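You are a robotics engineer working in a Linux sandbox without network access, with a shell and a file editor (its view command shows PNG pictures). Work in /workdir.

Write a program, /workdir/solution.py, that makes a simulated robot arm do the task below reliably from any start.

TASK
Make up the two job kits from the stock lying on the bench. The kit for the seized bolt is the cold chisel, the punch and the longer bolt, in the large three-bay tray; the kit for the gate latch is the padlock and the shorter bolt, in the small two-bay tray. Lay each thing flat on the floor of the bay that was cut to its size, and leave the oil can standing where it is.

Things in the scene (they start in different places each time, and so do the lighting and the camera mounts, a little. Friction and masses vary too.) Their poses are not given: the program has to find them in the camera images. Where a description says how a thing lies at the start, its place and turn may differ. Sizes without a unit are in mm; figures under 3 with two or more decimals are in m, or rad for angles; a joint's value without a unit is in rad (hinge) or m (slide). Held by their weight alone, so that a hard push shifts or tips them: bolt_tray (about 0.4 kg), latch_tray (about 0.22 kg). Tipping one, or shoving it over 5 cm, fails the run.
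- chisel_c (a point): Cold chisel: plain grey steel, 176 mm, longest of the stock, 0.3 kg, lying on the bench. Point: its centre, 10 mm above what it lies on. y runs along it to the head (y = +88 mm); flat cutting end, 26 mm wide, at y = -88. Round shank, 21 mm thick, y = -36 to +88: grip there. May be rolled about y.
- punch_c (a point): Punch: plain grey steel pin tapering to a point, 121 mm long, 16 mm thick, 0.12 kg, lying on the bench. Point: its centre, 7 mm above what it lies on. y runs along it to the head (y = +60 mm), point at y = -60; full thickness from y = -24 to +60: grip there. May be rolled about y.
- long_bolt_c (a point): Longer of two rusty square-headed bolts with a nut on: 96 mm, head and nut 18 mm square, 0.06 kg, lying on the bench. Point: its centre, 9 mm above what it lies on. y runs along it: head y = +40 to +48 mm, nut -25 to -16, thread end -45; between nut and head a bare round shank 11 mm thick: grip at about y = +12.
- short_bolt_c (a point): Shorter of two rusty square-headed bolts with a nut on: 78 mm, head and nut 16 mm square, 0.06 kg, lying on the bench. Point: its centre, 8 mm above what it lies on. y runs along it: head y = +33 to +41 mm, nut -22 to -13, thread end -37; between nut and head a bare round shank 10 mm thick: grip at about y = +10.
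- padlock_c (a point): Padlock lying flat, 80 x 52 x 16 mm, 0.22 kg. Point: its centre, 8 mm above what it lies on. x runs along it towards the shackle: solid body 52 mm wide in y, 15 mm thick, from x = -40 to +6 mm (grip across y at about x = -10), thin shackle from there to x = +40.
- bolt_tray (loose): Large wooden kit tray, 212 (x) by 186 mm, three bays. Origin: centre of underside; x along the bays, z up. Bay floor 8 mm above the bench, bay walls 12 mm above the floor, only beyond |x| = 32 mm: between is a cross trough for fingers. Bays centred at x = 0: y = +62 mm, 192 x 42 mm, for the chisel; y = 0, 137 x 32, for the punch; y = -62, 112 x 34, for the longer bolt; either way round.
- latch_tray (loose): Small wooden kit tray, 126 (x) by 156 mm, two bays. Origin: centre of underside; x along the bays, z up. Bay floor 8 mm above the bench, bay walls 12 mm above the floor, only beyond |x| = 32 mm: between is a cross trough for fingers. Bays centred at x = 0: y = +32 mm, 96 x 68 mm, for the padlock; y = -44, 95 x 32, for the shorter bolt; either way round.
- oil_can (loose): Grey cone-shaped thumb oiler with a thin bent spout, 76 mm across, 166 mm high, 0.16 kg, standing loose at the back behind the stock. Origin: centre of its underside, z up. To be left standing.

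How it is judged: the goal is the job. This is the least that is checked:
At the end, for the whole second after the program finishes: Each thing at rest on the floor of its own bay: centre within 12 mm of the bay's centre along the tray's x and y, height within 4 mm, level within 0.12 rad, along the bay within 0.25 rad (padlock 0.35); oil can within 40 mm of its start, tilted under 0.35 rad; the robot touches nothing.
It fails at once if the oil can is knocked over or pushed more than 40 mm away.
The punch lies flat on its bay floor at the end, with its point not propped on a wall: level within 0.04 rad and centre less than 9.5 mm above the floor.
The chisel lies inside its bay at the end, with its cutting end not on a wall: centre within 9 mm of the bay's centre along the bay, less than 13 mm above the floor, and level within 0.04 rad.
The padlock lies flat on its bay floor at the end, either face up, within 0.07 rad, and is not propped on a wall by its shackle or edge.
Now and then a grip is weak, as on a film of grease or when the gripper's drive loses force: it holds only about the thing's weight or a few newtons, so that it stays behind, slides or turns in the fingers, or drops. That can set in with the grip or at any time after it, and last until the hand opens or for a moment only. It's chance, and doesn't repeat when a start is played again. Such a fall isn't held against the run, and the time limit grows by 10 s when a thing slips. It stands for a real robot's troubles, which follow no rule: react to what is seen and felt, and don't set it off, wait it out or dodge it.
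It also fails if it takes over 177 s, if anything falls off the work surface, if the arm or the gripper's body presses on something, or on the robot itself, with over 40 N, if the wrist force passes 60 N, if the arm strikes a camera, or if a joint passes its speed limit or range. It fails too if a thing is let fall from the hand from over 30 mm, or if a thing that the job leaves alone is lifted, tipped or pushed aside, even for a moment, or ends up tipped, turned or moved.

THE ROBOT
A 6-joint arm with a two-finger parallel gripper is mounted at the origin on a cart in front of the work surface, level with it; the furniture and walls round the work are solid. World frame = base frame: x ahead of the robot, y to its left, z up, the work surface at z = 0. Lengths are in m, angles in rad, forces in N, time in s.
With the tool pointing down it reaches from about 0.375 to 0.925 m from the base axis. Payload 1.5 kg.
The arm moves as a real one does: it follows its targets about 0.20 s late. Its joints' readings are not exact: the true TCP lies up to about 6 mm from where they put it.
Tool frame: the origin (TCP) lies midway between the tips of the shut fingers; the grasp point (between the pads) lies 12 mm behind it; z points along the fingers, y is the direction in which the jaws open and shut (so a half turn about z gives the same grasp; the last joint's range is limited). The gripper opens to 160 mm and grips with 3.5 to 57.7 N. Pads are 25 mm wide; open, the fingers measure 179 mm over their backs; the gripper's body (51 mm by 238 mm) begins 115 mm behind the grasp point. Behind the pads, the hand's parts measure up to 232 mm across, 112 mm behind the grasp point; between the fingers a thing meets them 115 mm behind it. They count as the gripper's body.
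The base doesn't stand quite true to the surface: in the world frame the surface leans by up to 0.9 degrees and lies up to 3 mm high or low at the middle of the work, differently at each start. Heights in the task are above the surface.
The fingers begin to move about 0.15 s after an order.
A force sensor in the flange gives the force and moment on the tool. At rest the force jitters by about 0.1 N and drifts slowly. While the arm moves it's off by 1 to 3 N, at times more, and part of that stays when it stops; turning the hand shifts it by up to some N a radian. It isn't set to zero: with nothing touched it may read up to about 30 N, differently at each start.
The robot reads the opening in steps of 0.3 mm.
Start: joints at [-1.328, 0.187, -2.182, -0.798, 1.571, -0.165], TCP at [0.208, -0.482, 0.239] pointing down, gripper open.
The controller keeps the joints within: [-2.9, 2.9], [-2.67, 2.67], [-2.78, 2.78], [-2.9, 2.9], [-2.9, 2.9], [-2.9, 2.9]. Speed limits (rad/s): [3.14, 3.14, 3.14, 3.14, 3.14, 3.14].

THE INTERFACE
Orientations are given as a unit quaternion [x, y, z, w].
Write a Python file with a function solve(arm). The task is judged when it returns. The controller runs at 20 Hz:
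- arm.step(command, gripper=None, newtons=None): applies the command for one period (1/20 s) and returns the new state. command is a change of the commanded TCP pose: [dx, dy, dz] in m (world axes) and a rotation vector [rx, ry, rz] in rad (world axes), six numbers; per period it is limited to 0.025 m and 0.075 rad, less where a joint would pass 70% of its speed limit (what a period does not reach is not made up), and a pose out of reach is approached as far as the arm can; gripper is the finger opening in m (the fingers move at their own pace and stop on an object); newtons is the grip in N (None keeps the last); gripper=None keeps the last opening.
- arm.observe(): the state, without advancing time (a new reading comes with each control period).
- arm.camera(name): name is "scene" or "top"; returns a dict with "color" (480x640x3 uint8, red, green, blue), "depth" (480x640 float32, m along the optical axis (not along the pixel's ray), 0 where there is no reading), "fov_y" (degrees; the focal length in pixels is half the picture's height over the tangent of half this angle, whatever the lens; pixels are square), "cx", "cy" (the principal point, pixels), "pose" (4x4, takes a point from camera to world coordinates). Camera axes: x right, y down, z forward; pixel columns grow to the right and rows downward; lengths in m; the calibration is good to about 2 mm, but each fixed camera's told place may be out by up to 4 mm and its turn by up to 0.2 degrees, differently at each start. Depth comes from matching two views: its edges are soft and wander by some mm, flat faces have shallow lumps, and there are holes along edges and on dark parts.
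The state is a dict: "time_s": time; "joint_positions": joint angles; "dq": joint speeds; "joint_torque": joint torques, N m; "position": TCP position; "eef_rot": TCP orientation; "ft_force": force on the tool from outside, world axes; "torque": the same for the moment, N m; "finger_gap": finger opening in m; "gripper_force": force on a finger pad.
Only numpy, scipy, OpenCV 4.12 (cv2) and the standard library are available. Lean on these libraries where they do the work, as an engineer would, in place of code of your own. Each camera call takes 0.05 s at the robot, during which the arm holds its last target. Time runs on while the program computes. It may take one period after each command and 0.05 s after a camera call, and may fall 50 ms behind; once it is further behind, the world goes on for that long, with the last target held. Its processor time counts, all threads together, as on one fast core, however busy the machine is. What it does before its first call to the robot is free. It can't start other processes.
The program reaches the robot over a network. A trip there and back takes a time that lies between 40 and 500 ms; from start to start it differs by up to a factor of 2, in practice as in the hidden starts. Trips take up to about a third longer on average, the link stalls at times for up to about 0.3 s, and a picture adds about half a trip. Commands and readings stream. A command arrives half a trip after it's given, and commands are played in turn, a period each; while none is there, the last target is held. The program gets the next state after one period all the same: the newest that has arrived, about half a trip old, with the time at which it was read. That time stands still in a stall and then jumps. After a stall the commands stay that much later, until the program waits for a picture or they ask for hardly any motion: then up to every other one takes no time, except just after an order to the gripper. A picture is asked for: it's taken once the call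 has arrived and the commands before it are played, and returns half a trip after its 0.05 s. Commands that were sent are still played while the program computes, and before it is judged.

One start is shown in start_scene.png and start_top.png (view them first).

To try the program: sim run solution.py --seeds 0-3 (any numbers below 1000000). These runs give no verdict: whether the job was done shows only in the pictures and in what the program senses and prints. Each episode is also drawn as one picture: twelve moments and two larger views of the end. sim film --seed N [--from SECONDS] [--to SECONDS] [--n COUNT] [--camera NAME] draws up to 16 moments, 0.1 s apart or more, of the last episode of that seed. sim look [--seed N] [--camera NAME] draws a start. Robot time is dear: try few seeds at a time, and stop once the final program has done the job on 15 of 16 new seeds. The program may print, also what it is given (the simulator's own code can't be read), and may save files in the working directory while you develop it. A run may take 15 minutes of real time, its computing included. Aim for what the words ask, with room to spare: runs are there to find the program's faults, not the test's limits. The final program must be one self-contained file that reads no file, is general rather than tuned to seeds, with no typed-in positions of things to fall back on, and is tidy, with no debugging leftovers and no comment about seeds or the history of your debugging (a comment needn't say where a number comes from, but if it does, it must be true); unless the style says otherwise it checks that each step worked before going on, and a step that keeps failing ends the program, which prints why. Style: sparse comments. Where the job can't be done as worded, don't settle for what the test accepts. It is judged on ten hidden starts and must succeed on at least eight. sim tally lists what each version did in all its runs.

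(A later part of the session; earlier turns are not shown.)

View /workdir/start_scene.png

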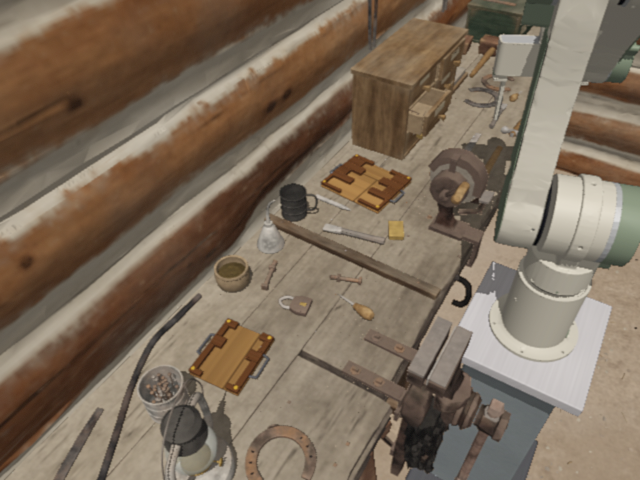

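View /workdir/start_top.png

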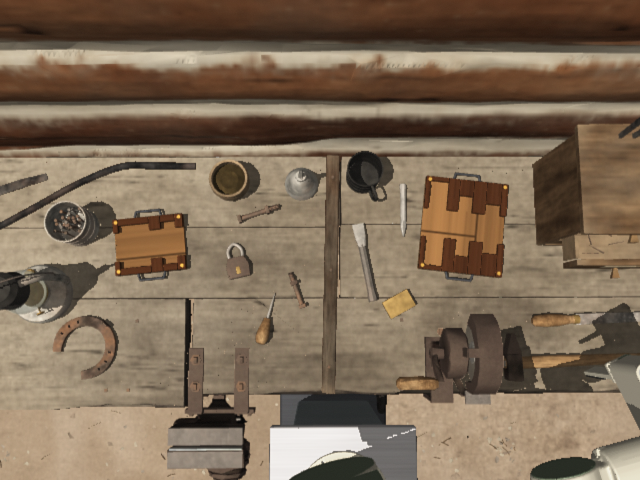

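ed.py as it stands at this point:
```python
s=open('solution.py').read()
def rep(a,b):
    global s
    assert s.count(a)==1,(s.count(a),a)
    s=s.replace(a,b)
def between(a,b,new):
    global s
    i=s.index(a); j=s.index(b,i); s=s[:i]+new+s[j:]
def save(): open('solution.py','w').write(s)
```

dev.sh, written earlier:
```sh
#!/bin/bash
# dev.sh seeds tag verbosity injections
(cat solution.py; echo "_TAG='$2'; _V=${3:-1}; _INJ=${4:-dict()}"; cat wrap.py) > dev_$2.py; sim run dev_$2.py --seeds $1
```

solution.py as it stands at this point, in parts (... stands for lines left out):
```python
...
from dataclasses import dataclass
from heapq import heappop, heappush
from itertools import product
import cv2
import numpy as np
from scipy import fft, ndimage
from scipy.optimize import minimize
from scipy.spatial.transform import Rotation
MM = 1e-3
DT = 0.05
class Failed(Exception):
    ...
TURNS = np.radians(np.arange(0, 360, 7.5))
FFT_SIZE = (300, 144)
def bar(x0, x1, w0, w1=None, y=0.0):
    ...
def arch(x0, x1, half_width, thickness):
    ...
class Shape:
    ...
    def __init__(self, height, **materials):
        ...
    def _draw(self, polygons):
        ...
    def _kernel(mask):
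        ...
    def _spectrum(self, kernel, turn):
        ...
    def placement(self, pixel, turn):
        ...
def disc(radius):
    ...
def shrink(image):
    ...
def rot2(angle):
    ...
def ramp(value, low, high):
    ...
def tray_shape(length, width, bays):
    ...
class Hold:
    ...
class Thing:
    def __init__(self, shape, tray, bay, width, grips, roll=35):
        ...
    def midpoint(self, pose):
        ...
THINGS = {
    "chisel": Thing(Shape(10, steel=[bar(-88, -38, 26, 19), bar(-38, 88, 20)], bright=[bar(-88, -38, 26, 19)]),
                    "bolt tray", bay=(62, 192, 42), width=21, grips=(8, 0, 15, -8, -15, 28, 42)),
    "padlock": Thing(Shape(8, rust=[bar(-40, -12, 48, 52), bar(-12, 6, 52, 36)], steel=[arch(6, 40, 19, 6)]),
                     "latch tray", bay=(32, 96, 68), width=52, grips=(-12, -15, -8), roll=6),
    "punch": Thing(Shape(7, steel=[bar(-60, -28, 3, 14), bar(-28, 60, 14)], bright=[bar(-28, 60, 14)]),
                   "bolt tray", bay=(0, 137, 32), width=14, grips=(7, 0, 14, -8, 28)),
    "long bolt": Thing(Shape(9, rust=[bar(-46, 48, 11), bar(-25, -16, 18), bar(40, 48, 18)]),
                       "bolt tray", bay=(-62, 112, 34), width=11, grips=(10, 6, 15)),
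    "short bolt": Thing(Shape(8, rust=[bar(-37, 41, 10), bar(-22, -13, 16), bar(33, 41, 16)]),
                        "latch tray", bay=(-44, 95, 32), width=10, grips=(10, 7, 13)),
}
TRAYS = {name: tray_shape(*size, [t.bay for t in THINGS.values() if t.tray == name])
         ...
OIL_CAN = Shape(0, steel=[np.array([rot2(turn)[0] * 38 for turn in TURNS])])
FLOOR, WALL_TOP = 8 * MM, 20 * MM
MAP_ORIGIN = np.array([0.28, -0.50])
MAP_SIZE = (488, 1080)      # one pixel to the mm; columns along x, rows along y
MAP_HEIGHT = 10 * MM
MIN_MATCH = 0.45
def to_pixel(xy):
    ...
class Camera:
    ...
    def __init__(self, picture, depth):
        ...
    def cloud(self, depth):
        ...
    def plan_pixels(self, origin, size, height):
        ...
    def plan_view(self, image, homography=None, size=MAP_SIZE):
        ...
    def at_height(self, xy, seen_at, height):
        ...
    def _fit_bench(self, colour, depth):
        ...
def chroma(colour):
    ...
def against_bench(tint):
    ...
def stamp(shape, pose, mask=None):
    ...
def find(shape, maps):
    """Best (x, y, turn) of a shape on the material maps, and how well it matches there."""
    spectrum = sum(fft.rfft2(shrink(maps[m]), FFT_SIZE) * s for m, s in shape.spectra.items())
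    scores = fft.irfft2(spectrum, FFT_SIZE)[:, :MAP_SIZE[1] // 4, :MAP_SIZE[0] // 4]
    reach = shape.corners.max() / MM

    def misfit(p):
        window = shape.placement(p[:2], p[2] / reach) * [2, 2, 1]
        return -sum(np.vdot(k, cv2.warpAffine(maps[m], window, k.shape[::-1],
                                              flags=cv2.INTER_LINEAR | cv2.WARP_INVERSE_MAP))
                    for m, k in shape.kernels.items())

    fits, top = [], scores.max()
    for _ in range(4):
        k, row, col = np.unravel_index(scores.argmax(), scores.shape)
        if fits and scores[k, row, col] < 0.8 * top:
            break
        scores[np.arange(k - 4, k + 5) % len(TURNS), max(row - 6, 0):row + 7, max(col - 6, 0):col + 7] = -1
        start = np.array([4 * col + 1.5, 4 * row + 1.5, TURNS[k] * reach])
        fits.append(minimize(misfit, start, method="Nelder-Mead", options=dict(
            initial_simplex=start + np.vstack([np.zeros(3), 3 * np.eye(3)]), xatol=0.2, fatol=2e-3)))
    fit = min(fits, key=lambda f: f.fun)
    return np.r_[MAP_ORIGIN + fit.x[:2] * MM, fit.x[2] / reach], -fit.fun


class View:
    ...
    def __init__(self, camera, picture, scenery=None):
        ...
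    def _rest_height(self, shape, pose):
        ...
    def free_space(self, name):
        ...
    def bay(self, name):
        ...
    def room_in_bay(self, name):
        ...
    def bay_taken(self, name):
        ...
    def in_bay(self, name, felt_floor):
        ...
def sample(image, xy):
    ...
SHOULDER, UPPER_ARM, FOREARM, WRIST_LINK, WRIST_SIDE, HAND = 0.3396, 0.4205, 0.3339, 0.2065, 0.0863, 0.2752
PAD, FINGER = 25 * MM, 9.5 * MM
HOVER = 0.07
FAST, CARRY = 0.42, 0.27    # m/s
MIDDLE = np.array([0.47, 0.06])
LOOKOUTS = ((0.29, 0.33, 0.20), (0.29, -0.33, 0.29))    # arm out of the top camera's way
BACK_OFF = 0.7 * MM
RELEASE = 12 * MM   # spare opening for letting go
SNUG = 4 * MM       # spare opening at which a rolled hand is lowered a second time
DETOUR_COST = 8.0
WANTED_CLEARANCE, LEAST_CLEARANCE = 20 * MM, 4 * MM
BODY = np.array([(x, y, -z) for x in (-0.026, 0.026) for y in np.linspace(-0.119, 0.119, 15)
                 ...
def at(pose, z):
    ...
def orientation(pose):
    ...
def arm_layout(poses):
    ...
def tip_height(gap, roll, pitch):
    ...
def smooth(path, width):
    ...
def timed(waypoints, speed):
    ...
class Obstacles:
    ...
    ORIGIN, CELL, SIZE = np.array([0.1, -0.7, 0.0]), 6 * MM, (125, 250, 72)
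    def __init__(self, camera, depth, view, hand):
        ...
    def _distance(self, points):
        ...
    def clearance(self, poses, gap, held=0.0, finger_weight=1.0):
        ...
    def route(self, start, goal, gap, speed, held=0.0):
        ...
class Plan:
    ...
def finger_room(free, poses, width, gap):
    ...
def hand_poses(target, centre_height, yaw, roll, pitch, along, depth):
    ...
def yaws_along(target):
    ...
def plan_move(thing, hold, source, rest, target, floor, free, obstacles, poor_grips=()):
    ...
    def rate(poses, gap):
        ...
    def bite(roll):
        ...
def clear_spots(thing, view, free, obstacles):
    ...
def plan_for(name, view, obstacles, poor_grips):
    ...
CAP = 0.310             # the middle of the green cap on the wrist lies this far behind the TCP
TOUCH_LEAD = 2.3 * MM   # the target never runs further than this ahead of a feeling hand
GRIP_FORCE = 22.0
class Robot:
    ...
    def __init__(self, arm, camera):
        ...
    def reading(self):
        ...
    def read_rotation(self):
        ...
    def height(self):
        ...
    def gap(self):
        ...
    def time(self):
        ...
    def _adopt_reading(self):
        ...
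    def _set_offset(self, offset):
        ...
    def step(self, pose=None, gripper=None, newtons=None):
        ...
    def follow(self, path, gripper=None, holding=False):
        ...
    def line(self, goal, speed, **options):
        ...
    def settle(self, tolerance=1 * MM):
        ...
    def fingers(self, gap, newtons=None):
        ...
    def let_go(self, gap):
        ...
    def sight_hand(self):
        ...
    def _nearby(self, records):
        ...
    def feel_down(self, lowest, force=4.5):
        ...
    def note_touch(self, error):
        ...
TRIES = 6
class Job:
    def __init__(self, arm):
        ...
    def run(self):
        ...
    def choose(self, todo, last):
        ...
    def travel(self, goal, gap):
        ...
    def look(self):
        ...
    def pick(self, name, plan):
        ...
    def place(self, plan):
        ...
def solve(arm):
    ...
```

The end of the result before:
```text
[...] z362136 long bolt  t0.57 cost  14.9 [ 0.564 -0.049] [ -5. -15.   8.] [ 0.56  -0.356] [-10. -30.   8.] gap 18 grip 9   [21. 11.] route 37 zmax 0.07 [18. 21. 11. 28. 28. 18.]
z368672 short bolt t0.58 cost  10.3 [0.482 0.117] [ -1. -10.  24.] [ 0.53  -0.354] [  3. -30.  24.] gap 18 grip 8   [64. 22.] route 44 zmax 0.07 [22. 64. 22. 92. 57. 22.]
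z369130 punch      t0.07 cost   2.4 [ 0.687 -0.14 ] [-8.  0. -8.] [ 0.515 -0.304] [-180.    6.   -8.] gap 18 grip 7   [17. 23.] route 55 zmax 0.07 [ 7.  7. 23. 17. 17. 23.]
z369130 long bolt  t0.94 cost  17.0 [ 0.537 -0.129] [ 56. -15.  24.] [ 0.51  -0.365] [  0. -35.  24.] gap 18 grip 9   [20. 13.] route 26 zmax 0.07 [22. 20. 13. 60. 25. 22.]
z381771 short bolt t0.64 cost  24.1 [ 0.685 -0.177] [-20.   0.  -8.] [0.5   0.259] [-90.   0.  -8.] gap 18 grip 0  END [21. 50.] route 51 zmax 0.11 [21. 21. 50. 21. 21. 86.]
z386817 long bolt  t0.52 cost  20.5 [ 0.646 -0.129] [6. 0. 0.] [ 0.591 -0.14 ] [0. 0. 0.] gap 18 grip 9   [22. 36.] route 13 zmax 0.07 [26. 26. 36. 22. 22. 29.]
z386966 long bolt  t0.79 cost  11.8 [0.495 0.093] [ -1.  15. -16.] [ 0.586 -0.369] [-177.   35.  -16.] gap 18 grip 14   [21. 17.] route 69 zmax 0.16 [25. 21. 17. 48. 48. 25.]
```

```bash
cd /workdir; python3 - <<'E'
from ed import *
rep("    reach = shape.corners.max() / MM\n","    scores[..., :12] = scores[..., -7:] = -1     # the bench's front edge and the wall\n    reach = shape.corners.max() / MM\n")
save()
E
cat solution.py; awk 'length>120' solution.py
```

```bash
cd /workdir; ./dev.sh 34 g 1 > o1 & ./dev.sh 100-102 h 1 > o2; wait; cat o1 o2
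```

```text
"""Make up the two job kits: find stock and trays from above, then lay each thing in its bay.

Poses are kept in a bench frame (z = 0 on the surface, as the top camera sees it).
A hand pose is (x, y, z, yaw, roll, pitch): roll is about the held thing, pitch about the jaw axis.
"""
from dataclasses import dataclass
from heapq import heappop, heappush
from itertools import product

import cv2
import numpy as np
from scipy import fft, ndimage
from scipy.optimize import minimize
from scipy.spatial.transform import Rotation

MM = 1e-3
DT = 0.05


class Failed(Exception):
    """A step that did not work; the message says why."""


# ---------------------------------------------------------------- shapes (mm, x along the length)

TURNS = np.radians(np.arange(0, 360, 7.5))
FFT_SIZE = (300, 144)


def bar(x0, x1, w0, w1=None, y=0.0):
    w1 = w0 if w1 is None else w1
    return np.array([[x0, y - w0 / 2], [x1, y - w1 / 2], [x1, y + w1 / 2], [x0, y + w0 / 2]])


def arch(x0, x1, half_width, thickness):
    t = np.linspace(-np.pi / 2, np.pi / 2, 15)
    curves = [np.c_[x0 + (x1 - x0 - d) * np.cos(t), (half_width - d) * np.sin(t)] for d in (0, thickness)]
    return np.vstack([curves[0], curves[1][::-1]])


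class Shape:
    """Plan view of an object as one mask per material, with the kernels that find it."""

    def __init__(self, height, **materials):
        self.height = height * MM
        points = np.vstack([p for polygons in materials.values() for p in polygons])
        self.half = np.ceil(np.abs(points).max(0)).astype(int) + (18, 10)
        self.masks = {m: self._draw(polygons) for m, polygons in materials.items()}
        self.mask = np.max(list(self.masks.values()), axis=0)
        self.corners = points * MM
        kernels = {m: self._kernel(mask) * (0.25 if i else 1.0) for i, (m, mask) in enumerate(self.masks.items())}
        self.kernels = {m: 4 * k[::2, ::2].copy() for m, k in kernels.items()}
        self.spectra = {m: np.array([self._spectrum(k, turn) for turn in TURNS]) for m, k in kernels.items()}

    def _draw(self, polygons):
        size = 2 * self.half + 1
        big = np.zeros(size[::-1] * 4, np.uint8)
        for polygon in polygons:
            cv2.fillPoly(big, [np.rint((polygon + self.half) * 4 + 1.5).astype(np.int32)], 1)
        return cv2.resize(big.astype(np.float32), tuple(size), interpolation=cv2.INTER_AREA)

    @staticmethod
    def _kernel(mask):
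        """Rewards the material inside the mask; penalises it round about, and most beyond the ends."""
        ring = cv2.dilate(mask, disc(7)) - mask
        columns = np.flatnonzero(mask.any(0))
        ends = cv2.dilate(mask, np.ones((1, 31), np.uint8))
        ends[:, columns[0] - 1:columns[-1] + 2] = 0
        return cv2.GaussianBlur(mask / mask.sum() - ring / ring.sum() - 0.3 * ends / ends.sum(), (0, 0), 1.0)

    def _spectrum(self, kernel, turn):
        side = 8 * int(np.ceil(np.hypot(*self.half) / 4)) + 4
        small = shrink(cv2.warpAffine(kernel, self.placement(np.full(2, (side - 1) / 2), turn), (side, side))) * 16
        padded = np.pad(small, [(0, n - len(small)) for n in FFT_SIZE])
        return np.conj(fft.rfft2(np.roll(padded, -(len(small) // 2), axis=(0, 1))))

    def placement(self, pixel, turn):
        return np.column_stack([rot2(turn), pixel - rot2(turn) @ self.half])


def disc(radius):
    return cv2.getStructuringElement(cv2.MORPH_ELLIPSE, (2 * radius + 1, 2 * radius + 1))


def shrink(image):
    return cv2.resize(image, None, fx=0.25, fy=0.25, interpolation=cv2.INTER_AREA)


def rot2(angle):
    c, s = np.cos(angle), np.sin(angle)
    return np.array([[c, -s], [s, c]])


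def ramp(value, low, high):
    return np.clip((value - low) / (high - low), 0, 1).astype(np.float32)


def tray_shape(length, width, bays):
    """Bays are (y, length, width); the walls are what the bays and the cross trough leave."""
    strips, edge = [], -width / 2
    for y, bay_length, bay_width in sorted(bays):
        strips += [(32, edge, y - bay_width / 2), (bay_length / 2, y - bay_width / 2, y + bay_width / 2)]
        edge = y + bay_width / 2
    strips.append((32, edge, width / 2))
    walls = [bar(side * x, side * length / 2, y1 - y0, y=(y0 + y1) / 2)
             for x, y0, y1 in strips for side in (-1, 1)]
    return Shape(11, wood=[bar(-length / 2, length / 2, width)], wall=walls)


@dataclass
class Hold:
    """A way to grip a thing."""
    turn: float         # of the hand from the thing's length
    width: float        # between the pads
    grips: np.ndarray   # places for the pads from the thing's midpoint, best first
    roll: float         # most degrees that the hand may roll


class Thing:
    def __init__(self, shape, tray, bay, width, grips, roll=35):
        self.shape, self.tray = shape, tray
        self.bay = bay      # y, length, width
        ends = shape.corners[:, 0].min(), shape.corners[:, 0].max()
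        self.length, self.middle = ends[1] - ends[0], np.mean(ends)
        self.holds = [Hold(0.0, width * MM, np.array(grips) * MM - self.middle, roll)]
        if self.length < 0.135:
            self.holds.append(Hold(np.pi / 2, self.length, np.array([0, 4, -4, 8, -8]) * MM, 0))

    def midpoint(self, pose):
        return np.r_[pose[:2] + self.middle * rot2(pose[2])[:, 0], pose[2]]


THINGS = {
    "chisel": Thing(Shape(10, steel=[bar(-88, -38, 26, 19), bar(-38, 88, 20)], bright=[bar(-88, -38, 26, 19)]),
                    "bolt tray", bay=(62, 192, 42), width=21, grips=(8, 0, 15, -8, -15, 28, 42)),
    "padlock": Thing(Shape(8, rust=[bar(-40, -12, 48, 52), bar(-12, 6, 52, 36)], steel=[arch(6, 40, 19, 6)]),
                     "latch tray", bay=(32, 96, 68), width=52, grips=(-12, -15, -8), roll=6),
    "punch": Thing(Shape(7, steel=[bar(-60, -28, 3, 14), bar(-28, 60, 14)], bright=[bar(-28, 60, 14)]),
                   "bolt tray", bay=(0, 137, 32), width=14, grips=(7, 0, 14, -8, 28)),
    "long bolt": Thing(Shape(9, rust=[bar(-46, 48, 11), bar(-25, -16, 18), bar(40, 48, 18)]),
                       "bolt tray", bay=(-62, 112, 34), width=11, grips=(10, 6, 15)),
    "short bolt": Thing(Shape(8, rust=[bar(-37, 41, 10), bar(-22, -13, 16), bar(33, 41, 16)]),
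                        "latch tray", bay=(-44, 95, 32), width=10, grips=(10, 7, 13)),
}
TRAYS = {name: tray_shape(*size, [t.bay for t in THINGS.values() if t.tray == name])
         for name, size in (("bolt tray", (212, 186)), ("latch tray", (126, 156)))}
OIL_CAN = Shape(0, steel=[np.array([rot2(turn)[0] * 38 for turn in TURNS])])
FLOOR, WALL_TOP = 8 * MM, 20 * MM


# ---------------------------------------------------------------- vision

MAP_ORIGIN = np.array([0.28, -0.50])
MAP_SIZE = (488, 1080)      # one pixel to the mm; columns along x, rows along y
MAP_HEIGHT = 10 * MM
MIN_MATCH = 0.45


def to_pixel(xy):
    return (np.asarray(xy)[..., :2] - MAP_ORIGIN) / MM


class Camera:
    """The top camera, with the bench frame fitted to its depth."""

    def __init__(self, picture, depth):
        self.focal = depth.shape[0] / 2 / np.tan(np.radians(picture["fov_y"]) / 2)
        self.centre = np.array([picture["cx"], picture["cy"]])
        self.pose = np.array(picture["pose"], float)
        self.bench = self._fit_bench(picture["color"], depth)
        self.pose = np.linalg.inv(self.bench) @ self.pose
        self.map_pixels = self.plan_pixels(MAP_ORIGIN, MAP_SIZE, MAP_HEIGHT)

    def cloud(self, depth):
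        v, u = np.indices(depth.shape)
        rays = np.dstack([(u - self.centre[0]) / self.focal, (v - self.centre[1]) / self.focal, np.ones(u.shape)])
        return (rays * depth[..., None]) @ self.pose[:3, :3].T + self.pose[:3, 3]

    def plan_pixels(self, origin, size, height):
        """Homography from a 1 mm plan view at the given height to the picture."""
        intrinsic = np.array([[self.focal, 0, self.centre[0]], [0, self.focal, self.centre[1]], [0, 0, 1]])
        plan = np.array([[MM, 0, origin[0]], [0, MM, origin[1]], [0, 0, height], [0, 0, 1]])
        return intrinsic @ np.linalg.inv(self.pose)[:3] @ plan

    def plan_view(self, image, homography=None, size=MAP_SIZE):
        homography = self.map_pixels if homography is None else homography
        return cv2.warpPerspective(image.astype(np.float32), homography, size,
                                   flags=cv2.INTER_LINEAR | cv2.WARP_INVERSE_MAP)

    def at_height(self, xy, seen_at, height):
        """Slide a point along its line of sight from one height to another."""
        eye = self.pose[:3, 3]
        return eye[:2] + (xy - eye[:2]) * (eye[2] - height) / (eye[2] - seen_at)

    def _fit_bench(self, colour, depth):
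        points = self.cloud(depth)
        pixel = to_pixel(points)
        near = (depth > 0) & (np.abs(points[..., 2]) < 0.025) & ((pixel > 0) & (pixel < MAP_SIZE)).all(-1)
        tint = chroma(colour)[near][:, :2]
        points = points[near][np.linalg.norm(tint - np.median(tint, axis=0), axis=1) < 0.04]
        design, keep = np.c_[points[:, :2], np.ones(len(points))], slice(None)
        for limit in (0.012, 0.008, 0.006, 0.006):
            plane = np.linalg.lstsq(design[keep], points[keep, 2], rcond=None)[0]
            keep = np.abs(design @ plane - points[:, 2]) < limit
        frame = np.eye(4)
        frame[:3, :3] = Rotation.from_rotvec([plane[1], -plane[0], 0]).as_matrix()
        frame[2, 3] = plane[2]
        return frame


def chroma(colour):
    """Log red/green and blue/green, which shadows hardly change, and log green."""
    log = np.log(np.maximum(colour, 0).astype(np.float32) + 4)
    return np.dstack([log[..., 0] - log[..., 1], log[..., 2] - log[..., 1], log[..., 1]])


def against_bench(tint):
    """Take away the bench's own colour, which drifts from place to place."""
    small = tint[::4, ::4]
    base = np.median(small.reshape(-1, 3), axis=0)
    for tolerance in (0.05, 0.03):
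        bench = (np.linalg.norm((small - base)[..., :2], axis=-1) < tolerance).astype(np.float32)
        weight = cv2.GaussianBlur(bench, (0, 0), 10)[..., None] + 1e-3
        base = base + cv2.GaussianBlur((small - base) * bench[..., None], (0, 0), 10) / weight
    return tint - cv2.resize(base, MAP_SIZE)


def stamp(shape, pose, mask=None):
    """A shape's mask drawn on the map at (x, y, turn)."""
    mask = shape.mask if mask is None else mask
    return cv2.warpAffine(mask, shape.placement(to_pixel(pose), pose[2]), MAP_SIZE)


def find(shape, maps):
    """Best (x, y, turn) of a shape on the material maps, and how well it matches there."""
    spectrum = sum(fft.rfft2(shrink(maps[m]), FFT_SIZE) * s for m, s in shape.spectra.items())
    scores = fft.irfft2(spectrum, FFT_SIZE)[:, :MAP_SIZE[1] // 4, :MAP_SIZE[0] // 4]
    scores[..., :12] = scores[..., -7:] = -1     # the bench's front edge and the wall
    reach = shape.corners.max() / MM

    def misfit(p):
        window = shape.placement(p[:2], p[2] / reach) * [2, 2, 1]
        return -sum(np.vdot(k, cv2.warpAffine(maps[m], window, k.shape[::-1],
                                              flags=cv2.INTER_LINEAR | cv2.WARP_INVERSE_MAP))
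                    for m, k in shape.kernels.items())

    fits, top = [], scores.max()
    for _ in range(4):
        k, row, col = np.unravel_index(scores.argmax(), scores.shape)
        if fits and scores[k, row, col] < 0.8 * top:
            break
        scores[np.arange(k - 4, k + 5) % len(TURNS), max(row - 6, 0):row + 7, max(col - 6, 0):col + 7] = -1
        start = np.array([4 * col + 1.5, 4 * row + 1.5, TURNS[k] * reach])
        fits.append(minimize(misfit, start, method="Nelder-Mead", options=dict(
            initial_simplex=start + np.vstack([np.zeros(3), 3 * np.eye(3)]), xatol=0.2, fatol=2e-3)))
    fit = min(fits, key=lambda f: f.fun)
    return np.r_[MAP_ORIGIN + fit.x[:2] * MM, fit.x[2] / reach], -fit.fun


class View:
    """Where the trays and the stock lie in one picture, and what is in the fingers' way."""

    def __init__(self, camera, picture, scenery=None):
        red, blue, light = cv2.split(against_bench(chroma(camera.plan_view(picture["color"]))))
        depth = cv2.medianBlur(picture["depth"], 5)
        height = camera.plan_view(np.where(depth > 0, camera.cloud(depth)[..., 2], 0))
        low = ramp(height, 0.06, 0.045)
        cold, purple = blue - red, blue + red
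        wood = ramp(cold, -0.15, -0.40) * low
        self.trays, self.things, self.rest, self.match = {}, {}, {}, {}

        maps = dict(wood=wood.copy(), wall=wood * ramp(purple, 0.0, 0.08))
        on_tray, walls = np.zeros_like(wood), np.zeros_like(wood)
        for name, shape in TRAYS.items():
            pose, self.match[name] = find(shape, maps)
            if self.match[name] < MIN_MATCH:
                raise Failed(f"the {name} is not to be seen")
            self.trays[name] = pose
            outline = stamp(shape, pose)
            maps["wood"] *= 1 - outline
            on_tray += outline
            walls += stamp(shape, pose, shape.masks["wall"])
        self.ground = FLOOR * on_tray + (WALL_TOP - FLOOR) * walls

        self.metal = ramp(cold / np.maximum(cv2.dilate(cold, disc(3)), 0.11), 0.3, 0.75) * ramp(light, -1.4, -1.0)
        steel = self.metal * low
        rust = ramp(np.minimum(red, purple), 0.015, 0.05) * ramp(cold, -0.30, -0.20) * low
        inside, grey = cv2.erode(on_tray, disc(4)), cv2.dilate(steel, disc(3))
        steel += inside * ((1 - wood) * grey * low - steel)
        rust += inside * ((1 - wood) * (1 - grey) * low - rust)
        maps = dict(steel=steel, rust=rust, bright=steel * ramp(light, -0.05, 0.2))
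        for material, mask in (scenery or {}).items():
            maps[material] *= 1 - mask * (1 - inside)
        self.outlines = {}
        for name, thing in THINGS.items():
            pose, self.match[name] = find(thing.shape, maps)
            if self.match[name] < MIN_MATCH:
                continue
            self.outlines[name] = cv2.dilate(stamp(thing.shape, pose), disc(4))
            for material in maps.values():
                material *= 1 - self.outlines[name]
            self.rest[name] = self._rest_height(thing.shape, pose)
            pose[:2] = camera.at_height(pose[:2], MAP_HEIGHT, self.rest[name] + thing.shape.height)
            self.things[name] = pose

        self.scenery = scenery or {material: cv2.dilate(rest, disc(1)) for material, rest in maps.items()}

        raised = cv2.GaussianBlur(height, (0, 0), 3)
        odd = np.where(light > -1.5, np.hypot(red, blue) > 0.06, raised > 0.005) | (raised > 0.015)
        odd = cv2.morphologyEx(odd.astype(np.uint8), cv2.MORPH_OPEN, np.ones((4, 4), np.uint8)) > 0
        stock = sum(self.outlines.values(), np.zeros_like(wood))
        self.clutter = (odd & (cv2.dilate(on_tray, disc(5)) + stock < 0.5)) | (walls > 0.5)

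    def _rest_height(self, shape, pose):
        """Height of a thing's underside at its middle, as each half lies on bench, floor or wall."""
        reach = np.linspace(0, shape.corners[:, 0].max() - 6 * MM, 20)[:, None] * rot2(pose[2])[:, 0]
< truncated lines 317-584 >
...ses(target, floor + height, new_yaw, new_roll, np.full(len(new_yaw), pitch[i]),
                            along[i], depth[i])
        places[:, 2] = np.maximum(places[:, 2], floor + tip_height(width, new_roll, pitch[i]))
        costs, room_there = rate(places, width + RELEASE)
        costs += cost + 25 * (new_roll - roll[i]) ** 2 + 0.2 * np.abs(new_yaw - yaw[i]) + 0.1 * np.abs(new_yaw)
        costs[room_there == 0] = np.inf
        if costs.min() < np.inf:
            heappush(ready, (costs.min(), i, gap, room, tuple(places[costs.argmin()])))
    return None


def clear_spots(thing, view, free, obstacles):
    """A few open places on the bench, well apart, to lay a thing along x and take hold of it afresh."""
    room = np.ones((round(thing.holds[0].width / MM) + 60, round(thing.length / MM) + 50), np.uint8)
    fits = cv2.erode(((free > 0) & (view.ground == 0)).astype(np.uint8), room)
    spots = np.mgrid[0.42:0.62:0.02, -0.3:0.45:0.02].reshape(2, -1).T
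    clear = np.min([obstacles.clearance(np.c_[spots, np.tile([0, yaw, 0, 0], (len(spots), 1))], 0.1)
                    for yaw in (0, np.pi / 2)], axis=0)
    merit = np.minimum(clear, 0.06) - 0.05 * np.linalg.norm(spots - MIDDLE, axis=1)
    merit[sample(fits, spots) == 0] = -np.inf
    for _ in range(3):
        if merit.max() > -np.inf:
            spot = spots[merit.argmax()]
            merit[np.linalg.norm(spots - spot, axis=1) < 0.09] = -np.inf
            yield np.r_[spot, 0]


def plan_for(name, view, obstacles, poor_grips):
    """Straight to the bay if that is easy; otherwise, if it helps, to a clear spot first."""
    thing, free, bay = THINGS[name], view.free_space(name), view.bay(name)
    source = thing.midpoint(view.things[name]), view.rest[name]
    plans = [plan_move(thing, thing.holds[0], *source, bay, FLOOR, free, obstacles, poor_grips)]
    if plans[0] and plans[0].cost < 1.25 * DETOUR_COST:
        return plans[0]
    for spot in clear_spots(thing, view, free, obstacles):
        onward = plan_move(thing, thing.holds[0], spot, 0.0, bay, FLOOR, free, obstacles)
        if not onward or plans[0] and plans[0].cost < DETOUR_COST + onward.cost:
            continue
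        for hold in thing.holds:
            if plan := plan_move(thing, hold, *source, spot, 0.0, free, obstacles, poor_grips):
                plan.cost += DETOUR_COST + onward.cost + hold.turn
                plans.append(plan)
    return min(filter(None, plans), key=lambda plan: plan.cost, default=None)


# ---------------------------------------------------------------- the robot

CAP = 0.310             # the middle of the green cap on the wrist lies this far behind the TCP
TOUCH_LEAD = 2.3 * MM   # the target never runs further than this ahead of a feeling hand
GRIP_FORCE = 22.0


class Robot:
    """Moves the hand in the bench frame, corrected by what it has seen and touched."""

    def __init__(self, arm, camera):
        self.arm, self.camera = arm, camera
        self.bench = Rotation.from_matrix(camera.bench[:3, :3])
        self.offset = np.zeros(3)   # reading minus true place
        self.touches, self.sightings = [], []
        self.state = arm.step(np.zeros(6))
        self._adopt_reading()
        yaw, roll, pitch = (self.rotation * Rotation.from_euler("x", np.pi)).as_euler("ZXY")
        self.pose = np.r_[self.position, yaw, roll, pitch]

    @property
    def reading(self):
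        return self.bench.inv().apply(self.state["position"] - self.camera.bench[:3, 3])

    @property
    def read_rotation(self):
        return self.bench.inv() * Rotation.from_quat(self.state["eef_rot"])

    @property
    def height(self):
        return self.reading[2] - self.offset[2]

    @property
    def gap(self):
        return self.state["finger_gap"]

    @property
    def time(self):
        return self.state["time_s"]

    def _adopt_reading(self):
        self.position, self.rotation = self.reading, self.read_rotation

    def _set_offset(self, offset):
        self.pose = self.pose + np.r_[self.offset - offset, 0, 0, 0]
        self.offset = offset

    def step(self, pose=None, gripper=None, newtons=None):
        self.pose = self.pose if pose is None else pose
        position, rotation = self.pose[:3] + self.offset, orientation(self.pose)
        command = self.bench.apply([position - self.position, (rotation * self.rotation.inv()).as_rotvec()])
        self.position, self.rotation = position, rotation
        self.state = self.arm.step(command.ravel(), gripper, newtons)

    def follow(self, path, gripper=None, holding=False):
        """Play a path; False if the held thing is lost on the way."""
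        for i, pose in enumerate(path):
            self.step(pose, None if i else gripper)
            if holding and self.gap < 3 * MM:
                return False
        return True

    def line(self, goal, speed, **options):
        return self.follow(timed([self.pose, goal], speed), **options)

    def settle(self, tolerance=1 * MM):
        """Wait for the hand to catch up with its target; False if it stays a little short."""
        start = self.time
        while True:
            self.step()
            error = np.linalg.norm(self.reading - self.position)
            if error < tolerance and (self.read_rotation * self.rotation.inv()).magnitude() < 6 * tolerance:
                return True
            if self.time > start + 1.5:
                if error > 0.02:
                    raise Failed("the arm does not reach its target")
                return False

    def fingers(self, gap, newtons=None):
        """Order an opening and wait until the fingers have reached it or stopped."""
        self.step(gripper=gap, newtons=newtons)
        start, last, since = self.time, self.gap, self.time
        while abs(self.gap - gap) > 1 * MM and self.time < start + 2.5:
            self.step()
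            if abs(self.gap - last) > 0.4 * MM:
                last, since = self.gap, self.time
            if self.time > max(since + 0.2, start + 0.75):
                break

    def let_go(self, gap):
        """Open, first rising by as much as the lower finger of a rolled hand will sink."""
        self.step(at(self.pose, self.pose[2] + max(gap - self.gap, 0) / 2 * abs(np.sin(self.pose[4]))))
        self.settle()
        self.fingers(gap)

    def sight_hand(self):
        """Find how far the joints' readings are out here, from earlier touches and the wrist cap."""
        if not self.settle():
            self._adopt_reading()
            self.settle()
        if self.touches:
            self._set_offset(np.r_[self.offset[:2], self._nearby(self.touches)])
        picture = self.arm.camera("top")
        self.state = self.arm.observe()
        cap = self.reading - CAP * self.read_rotation.as_matrix()[:, 2]
        plan = self.camera.plan_pixels(cap[:2] - 60 * MM, (121, 121), cap[2] - self.offset[2])
        colour = self.camera.plan_view(picture["color"], plan, (121, 121))
        tint = chroma(colour)[..., :2]
        own = np.median(tint[50:71, 50:71], axis=(0, 1))
        alike = cv2.medianBlur(ramp(np.linalg.norm(tint - own, axis=-1), 0.08, 0.05), 5)
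        blob = cv2.moments(cv2.morphologyEx(alike, cv2.MORPH_OPEN, disc(18)))
        seen = own.sum() < -0.1 and 2000 < blob["m00"] < 3200 and colour[20:101, 20:101].any(-1).all()
        if seen:
            error = (60 - np.array([blob["m10"], blob["m01"]]) / blob["m00"]) * MM
            self.sightings.append(np.r_[self.pose[:2], error])
        if self.sightings:
            self._set_offset(np.r_[self._nearby(self.sightings), self.offset[2]])
        return seen

    def _nearby(self, records):
        """Mean of (x, y, values...) records, weighted towards those taken near the hand."""
        records = np.array(records)
        weights = 1 / (((records[:, :2] - self.pose[:2]) ** 2).sum(1) + 0.04 ** 2)
        return np.average(records[:, 2:], axis=0, weights=weights)

    def feel_down(self, lowest, force=4.5):
        """Creep down until something pushes back; the TCP's height there, or None."""
        rest = []
        for _ in range(3):
            self.step()
            rest.append(self.state["ft_force"][2])
        start = self.time
        while self.state["ft_force"][2] - np.median(rest) < force:
            if self.height < lowest or self.time > start + 12:
                return None
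            self.step(at(self.pose, np.clip(self.height - TOUCH_LEAD, self.pose[2] - 0.6 * MM, self.pose[2])))
        height = self.height
        self.step(at(self.pose, height + BACK_OFF))
        return height

    def note_touch(self, error):
        self._set_offset(self.offset + (0, 0, error))
        self.touches.append((*self.pose[:2], self.offset[2]))


# ---------------------------------------------------------------- the job

TRIES = 6


class Job:
    def __init__(self, arm):
        pictures = [arm.camera("top") for _ in range(4)]
        depths = np.array([p["depth"] for p in pictures])
        depth = depths.sum(0) / np.maximum((depths > 0).sum(0), 1).astype(np.float32)
        self.arm, self.camera = arm, Camera(pictures[0], depth)
        self.view = View(self.camera, pictures[0])
        if missing := [name for name in THINGS if name not in self.view.things]:
            raise Failed(f"not to be seen on the bench: {', '.join(missing)}")
        self.robot = Robot(arm, self.camera)
        self.obstacles = Obstacles(self.camera, depth, self.view, self.robot.pose)
        self.tries = dict.fromkeys(THINGS, 0)
        self.poor_grips = {name: [] for name in THINGS}
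        self.felt_floor = dict.fromkeys(THINGS, False)

    def run(self):
        robot = self.robot
        self.travel(np.r_[MIDDLE - (0, 0.1), 0.21, 0, 0, 0], 0.04)
        if not (robot.sight_hand() or robot.sight_hand()):
            raise Failed("the top camera does not see the wrist")
        name = None
        while todo := [n for n in THINGS if not self.view.in_bay(n, self.felt_floor[n])]:
            name, plan = self.choose(todo, name)
            self.tries[name] += 1
            trouble = self.pick(name, plan) or self.place(plan)
            self.felt_floor[name] = not trouble
            if trouble:
                print(f"{name}: {trouble}")
            self.look()
        print("Both kits are made up.")

    def choose(self, todo, last):
        """The thing last handled, as it may have fallen on another; else the nearest that is not hemmed in."""
        view, cramped, reasons = self.view, [], []
        distance = {name: np.linalg.norm(pose[:2] - self.robot.pose[:2]) for name, pose in view.things.items()}
        for name in sorted(todo, key=lambda n: (n != last, distance.get(n, 0))):
            if name not in view.things:
                reasons.append(f"the {name} is not to be seen")
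            elif self.tries[name] >= TRIES:
                reasons.append(f"the {name} is not in its bay after {TRIES} tries")
            elif view.bay_taken(name):
                reasons.append(f"something lies in the {name}'s bay")
            elif not (plan := plan_for(name, view, self.obstacles, self.poor_grips[name])):
                reasons.append(f"the {name} cannot be moved without a collision")
            elif name != last and (plan.cramped or plan.hold.turn):
                cramped.append((name, plan))
            else:
                return name, plan
        if not cramped:
            raise Failed("; ".join(reasons))
        return min(cramped, key=lambda choice: choice[1].cost)

    def travel(self, goal, gap):
        robot = self.robot
        path = self.obstacles.route(robot.pose, goal, max(gap, robot.gap), FAST)
        if path is None:
            raise Failed("there is no clear path for the arm")
        robot.follow(path, gripper=gap)

    def look(self):
        robot = self.robot
        if robot.pose[2] < HOVER:
            robot.line(at(robot.pose, HOVER), 0.2)
        lookout = min(LOOKOUTS, key=lambda place: abs(place[1] - robot.pose[1]))
        yaw = min((0, np.pi * np.sign(lookout[1])), key=lambda turn: abs(turn - robot.pose[3]))
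        self.travel(np.r_[lookout, yaw, 0, 0], robot.gap)
        robot.settle(0.02)
        self.view = View(self.camera, self.arm.camera("top"), self.view.scenery)

    def pick(self, name, plan):
        """Grip a thing and lift it; says what went wrong, if anything did."""
        robot, width, rest = self.robot, plan.hold.width, self.view.rest[name]
        self.travel(at(plan.pick, HOVER), plan.gap)
        robot.sight_hand()
        touch = rest + tip_height(plan.gap, *plan.pick[4:])
        doubt = 5 * MM if robot.touches else 12 * MM
        robot.line(at(plan.pick, touch + doubt + (max(0.027 - rest, 0) if plan.cramped else 0)), 0.12)
        robot.settle()
        height = robot.feel_down(touch - rest - 0.02)
        if height is None:
            return "the fingers found no bench under it"
        if plan.cramped and height > touch + doubt - 1 * MM:
            self.poor_grips[name].append((plan.hold.turn, plan.grip))
            return "a finger landed on something beside it"
        if not plan.cramped and rest == 0:
            robot.note_touch(height - touch)
        robot.settle()
        if abs(plan.pick[4]) > 0.01:
            robot.fingers(width + SNUG)
            robot.feel_down(robot.height - 5 * MM)
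            robot.settle()

        robot.fingers(0.0, GRIP_FORCE)
        trouble = None
        if abs(robot.gap - width) > 4 * MM:
            self.poor_grips[name].append((plan.hold.turn, plan.grip))
            trouble = f"the fingers shut to {robot.gap / MM:.0f} mm, not {width / MM:.0f} mm"
        elif robot.state["gripper_force"] < 0.7 * GRIP_FORCE:
            trouble = "the grip is weak"
        if trouble:
            robot.let_go(plan.gap)
            return trouble
        self.poor_grips[name].clear()
        if not robot.line(at(plan.pick, HOVER), 0.12, holding=True):
            return "it slipped out as the hand rose"
        return None

    def place(self, plan):
        """Carry the held thing over and set it down; says what went wrong, if anything did."""
        robot = self.robot
        if not robot.follow(plan.carry, holding=True):
            return "it dropped on the way"
        robot.sight_hand()
        if not robot.line(at(plan.place, plan.place[2] + WALL_TOP - FLOOR + 5 * MM), 0.08, holding=True):
            return "it dropped on the way down"
        robot.settle()
        floor = plan.place[2]
        height = robot.feel_down(floor - 10 * MM)
        trouble = None
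        if height is None:
            trouble = "no floor was felt under it"
        elif height > floor + 6 * MM:
            trouble = f"it met something {(height - floor) / MM:.0f} mm above the floor"
        elif robot.gap < 3 * MM:
            trouble = "it dropped on the way down"
        robot.let_go(robot.gap + RELEASE)
        return trouble


def solve(arm):
    try:
        Job(arm).run()
    except Failed as reason:
        print(f"Stopped: {reason}.")
```

```text
seed 34: ran (104.52 s, 3.87 s of it while the program computed)
  peaks (forces smoothed over 0.04 s; joint_speed as a share of its limit): {'wrist_N': 28.18, 'joint_speed': 0.5}
  printed:
    6.3 padlock cost 0.0 [509.5 -68.3   0.7] [11.4  0.   0. ] [ 460.6 -299.3    8.7] [9.1 0.  0. ] gap 70 grip -12   rest 0 m0.99
    25.7 chisel cost 0.8 [430.9 100.8   2.4] [5.2 0.  8. ] [503.6 462.5  10.4] [3.5 0.  8. ] gap 39 grip 8   rest 0 m0.91
    44.9 punch cost 0.1 [406.3 224.2   0.7] [-31.9   0.    0. ] [494.  399.8   8.7] [3.4 0.  0. ] gap 32 grip 7   rest 0 m0.89
    61.9 long bolt cost 8.8 [591.1 138.   11.7] [ 67.2 -15.   32. ] [513.8 340.   19.8] [  3.5 -10.   32. ] gap 29 grip 14   rest 0 m0.80
    81.9 short bolt cost 26.8 [ 684.9 -177.7    2.4] [-19.9   0.   -8. ] [420.   98.9   2.4] [-90.   0.  -8.] gap 96 grip 0  END rest 0 m0.79
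    102.3 short bolt cost 20.3 [424.1 101.7   9. ] [  0.6   6.  -32. ] [ 484.4 -372.1   21.9] [-171.   30.  -32.] gap 28 grip 5   rest 0 m0.76
    Stopped: there is no clear path for the arm.
    END chise d[-0.7  0.4] a1 room[7.2 7.4] m0.83; padlo d[-0.  -3.9] a-3 room[6.9 4.7] m0.95; punch d[-2.2 -0.4] a-0 room[6.3 8.5] m0.97; long  d[ 0.1 -0.2] a-1 room[7.8 7. ] m0.80 trays moved [1.1, 0.1]
    data/rg_381771.pkl
seed 34 drawn, picture: /workdir/pics/film_54_34.png
1 run
seed 100: ran (109.22 s, 3.05 s of it while the program computed)
  peaks (forces smoothed over 0.04 s; joint_speed as a share of its limit): {'wrist_N': 27.02, 'joint_speed': 0.51}
  printed:
    6.0 short bolt cost 0.4 [520.2 -62.5   0.7] [1.1 0.  0. ] [ 678.7 -297.3    8.8] [ 9.4 -3.   0. ] gap 28 grip 8   rest 0 m0.79
    23.1 chisel cost 0.2 [ 517.6 -178.7    0.7] [51.4  0.   0. ] [532.4 460.    8.7] [-10.5   0.    0. ] gap 39 grip 8   rest 0 m0.85
    41.2 punch cost 0.0 [489.2 245.    0.7] [-2.2  0.   0. ] [521.4 400.2   8.7] [-10.6   0.    0. ] gap 32 grip 7   rest 0 m0.85
    56.9 long bolt cost 0.1 [531.6 112.8   0.7] [-34.4   0.    0. ] [512.8 339.5   8.7] [-10.6   0.    0. ] gap 29 grip 9   rest 0 m0.78
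    73.2 padlock cost 9.9 [569.5 184.    0.7] [-62.3   0.    0. ] [460.  220.    0.7] [-90.   0.   0.] gap 98 grip 0  END rest 0 m0.97
    89.4 padlock cost 0.0 [474.2 221.    0.7] [-0.1  0.   0. ] [ 670.2 -221.3    8.7] [9.4 0.  0. ] gap 70 grip -12   rest 0 m0.97
    Both kits are made up.
    END chise d[-0.3 -1.3] a1 room[7.5 5.5] m0.75; padlo d[-3.4  0.2] a-0 room[4.6 7.9] m0.97; punch d[-0.7 -1.4] a-0 room[7.8 7.5] m0.95; long  d[-1.1 -1. ] a0 room[8.9 7. ] m0.80; short d[-4.9 -0.8] a0 room[5.6 7.1] m0.73 trays moved [2.8, 0.5]
    data/rh_354724.pkl
seed 101: ran (118.32 s, 3.27 s of it while the program computed)
  peaks (forces smoothed over 0.04 s; joint_speed as a share of its limit): {'wrist_N': 28.29, 'joint_speed': 0.52}
  printed:
    6.2 punch cost 0.4 [476.9 -44.8   1.7] [-3.3  3.   0. ] [ 599.3 -260.     9.7] [2. 0. 0.] gap 32 grip 7   rest 0 m0.93
    24.0 short bolt cost 0.0 [536.8 -93.7   0.7] [5.7 0.  0. ] [485.4 402.2   8.7] [-3.2  0.   0. ] gap 28 grip 8   rest 0 m0.80
    41.9 chisel cost 0.0 [531.4 243.    0.7] [13.4  0.   0. ] [ 612.  -197.5    8.7] [2. 0. 0.] gap 39 grip 8   rest 0 m0.93
    60.5 padlock cost 2.1 [551.3 117.    4.1] [120.5   0.   16. ] [483.3 478.4  12.1] [-3.2  0.  16. ] gap 70 grip -12   rest 0 m0.98
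    79.0 long bolt cost 13.8 [619.  115.6   0.7] [-3.  0.  0.] [420.  100.    0.7] [-90.   0.   0.] gap 112 grip 0  END rest 0 m0.82
    96.6 long bolt cost 3.8 [413.9 101.3   5.4] [ -0. -10.   8.] [ 598.8 -323.4   13.6] [  2. -15.   8.] gap 29 grip 9   rest 0 m0.81
    Both kits are made up.
    END chise d[-2.5 -1.1] a1 room[5.4 5.8] m0.98; padlo d[ 4.1 -1.1] a-1 room[3.9 7.1] m0.99; punch d[-2.8 -1. ] a0 room[5.6 7.5] m0.95; long  d[-1.2 -0.4] a0 room[6.8 7.2] m0.81; short d[2.2 0.5] a1 room[8.2 7.3] m0.71 trays moved [1.7, 0.0]
    data/rh_336672.pkl
seed 102: ran (103.97 s, 2.73 s of it while the program computed)
  peaks (forces smoothed over 0.04 s; joint_speed as a share of its limit): {'wrist_N': 26.61, 'joint_speed': 0.51}
  printed:
    6.4 long bolt cost 0.2 [548.5 -81.5   0.7] [46.9  0.   0. ] [513.9 363.5   8.7] [-4.6  0.   0. ] gap 29 grip 9   rest 0 m0.81
    26.2 punch cost 0.2 [516.  248.5   0.7] [53.8  0.   0. ] [534.9 424.    8.7] [-4.6  0.   0. ] gap 32 grip 7   rest 0 m0.95
    44.2 short bolt cost 9.3 [407.3  99.2   8.6] [-21.6 -10.   24. ] [ 488.9 -344.4   19.2] [  1.5 -25.   24. ] gap 28 grip 8   rest 0 m0.79
    64.4 chisel cost 0.0 [ 640.1 -173.8    0.7] [0.7 0.  0. ] [525.1 487.1   8.7] [-4.6  0.   0. ] gap 39 grip 8   rest 0 m0.94
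    84.6 padlock cost 0.0 [573.9 174.4   0.7] [-4.5  0.   0. ] [ 510.7 -269.     8.7] [1.7 0.  0. ] gap 70 grip -12   rest 0 m0.97
    Both kits are made up.
    END chise d[-1.2  1.2] a1 room[6.7 5.8] m0.87; padlo d[-1.7 -0.3] a-3 room[6.3 7.1] m0.98; punch d[-0.8  1.3] a-0 room[7.7 7.6] m0.95; long  d[1.5 1.4] a-0 room[8.5 6.5] m0.80; short d[0.3 0.2] a-0 room[6.8 7.8] m0.76 trays moved [1.2, 1.2]
    data/rh_379774.pkl
seed 100 drawn, picture: /workdir/pics/film_57_100.png
seed 101 drawn, picture: /workdir/pics/film_57_101.png
seed 102 drawn, picture: /workdir/pics/film_57_102.png
3 run
```

```bash
cd /workdir; cat > t11.py <<'E'
import pickle,glob
from solution import *
np.set_printoptions(precision=1,suppress=True,linewidth=200)
def load(fn):
    log,pics=pickle.load(open(fn,'rb')); D=np.array([p[2]['depth'] for p in pics[:3]]); d=D.sum(0)/np.maximum((D>0).sum(0),1).astype('f4')
    cam=Camera(pics[0][2],d); v0=View(cam,pics[0][2]); return cam,d,v0,View(cam,pics[-1][2],v0.scenery),pics
if __name__=='__main__':
    cam,d,v0,v,pics=load('data/rg_381771.pkl'); ob=Obstacles(cam,d,v0,pics[0][0]['position']); p=plan_for('short bolt',v,ob,[])
    print(p.cost,p.pick*1e3,p.place*1e3,ob.route(np.r_[LOOKOUTS[0],0,0,0],at(p.pick,HOVER),.096,FAST) is None,ob.route(np.r_[LOOKOUTS[0],0,0,0],at(p.pick,HOVER),p.gap,FAST) is None)
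    P=np.array([at(p.pick,z) for z in (.009,.04,.07,.1,.15,.2)]); print(arm_layout(P)[0][:,2]*100,ob.clearance(P,p.gap)*1e3)
    E={n:[] for n in THINGS}
    for fn in glob.glob('data/r[bdefgh]_*.pkl'):
        cam,d,v0,v,pics=load(fn)
        for n,t in THINGS.items():
            if v.in_bay(n,True):
                e=(t.midpoint(v.things[n])-v.bay(n))[:2]*1e3; E[n].append([e[0],e@rot2(v.things[n][2])[:,0],e[1]*np.sign(v.bay(n)[1])])
    for n in E: print(n,'world x / own axis / outward y: mean',np.mean(E[n],0),'sd',np.std(E[n],0),np.array(E[n])[:,0])
E
python3 t11.py
```

```text
16.044424539971374 [ 410.9  102.2   10.2    5.7 -174.5  558.5] [ 471.4 -373.3   21.9  156.8 -523.6  558.5] False False
[-206.1 -205.4 -204.  -201.9 -197.  -190.2] [ 53.3  84.3 114.3 143.  162.5 162.5]
chisel world x / own axis / outward y: mean [-1.4  0.4  0.1] sd [0.8 1.7 3.3] [-2.2 -0.7 -1.8 -2.4 -2.5 -0.5 -0.3 -0.8 -0.7 -2.4 -1.1]
padlock world x / own axis / outward y: mean [-0.7  0.5  0.7] sd [1.9 1.9 1.5] [-0.8  0.7 -0.3 -0.8 -1.2 -0.9 -0.2 -3.3 -3.3  3.9 -1.7]
punch world x / own axis / outward y: mean [-0.6  1.3  0.3] sd [2.1 1.8 2.2] [-2.4 -2.3  2.2 -0.6  0.6  4.1 -2.5 -1.4 -1.1 -2.8 -0.5]
long bolt world x / own axis / outward y: mean [0.2 0.  0.5] sd [1.4 1.4 0.7] [ 0.4  0.9  0.8  3.5 -0.8 -1.   0.8 -0.6 -0.4 -2.2  0.7]
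short bolt world x / own axis / outward y: mean [-1.2  0.3  0.4] sd [1.2 1.6 0.7] [-0.7 -0.5 -0.4 -3.5  0.3 -1.6 -2.5  0.1 -1.6]
```

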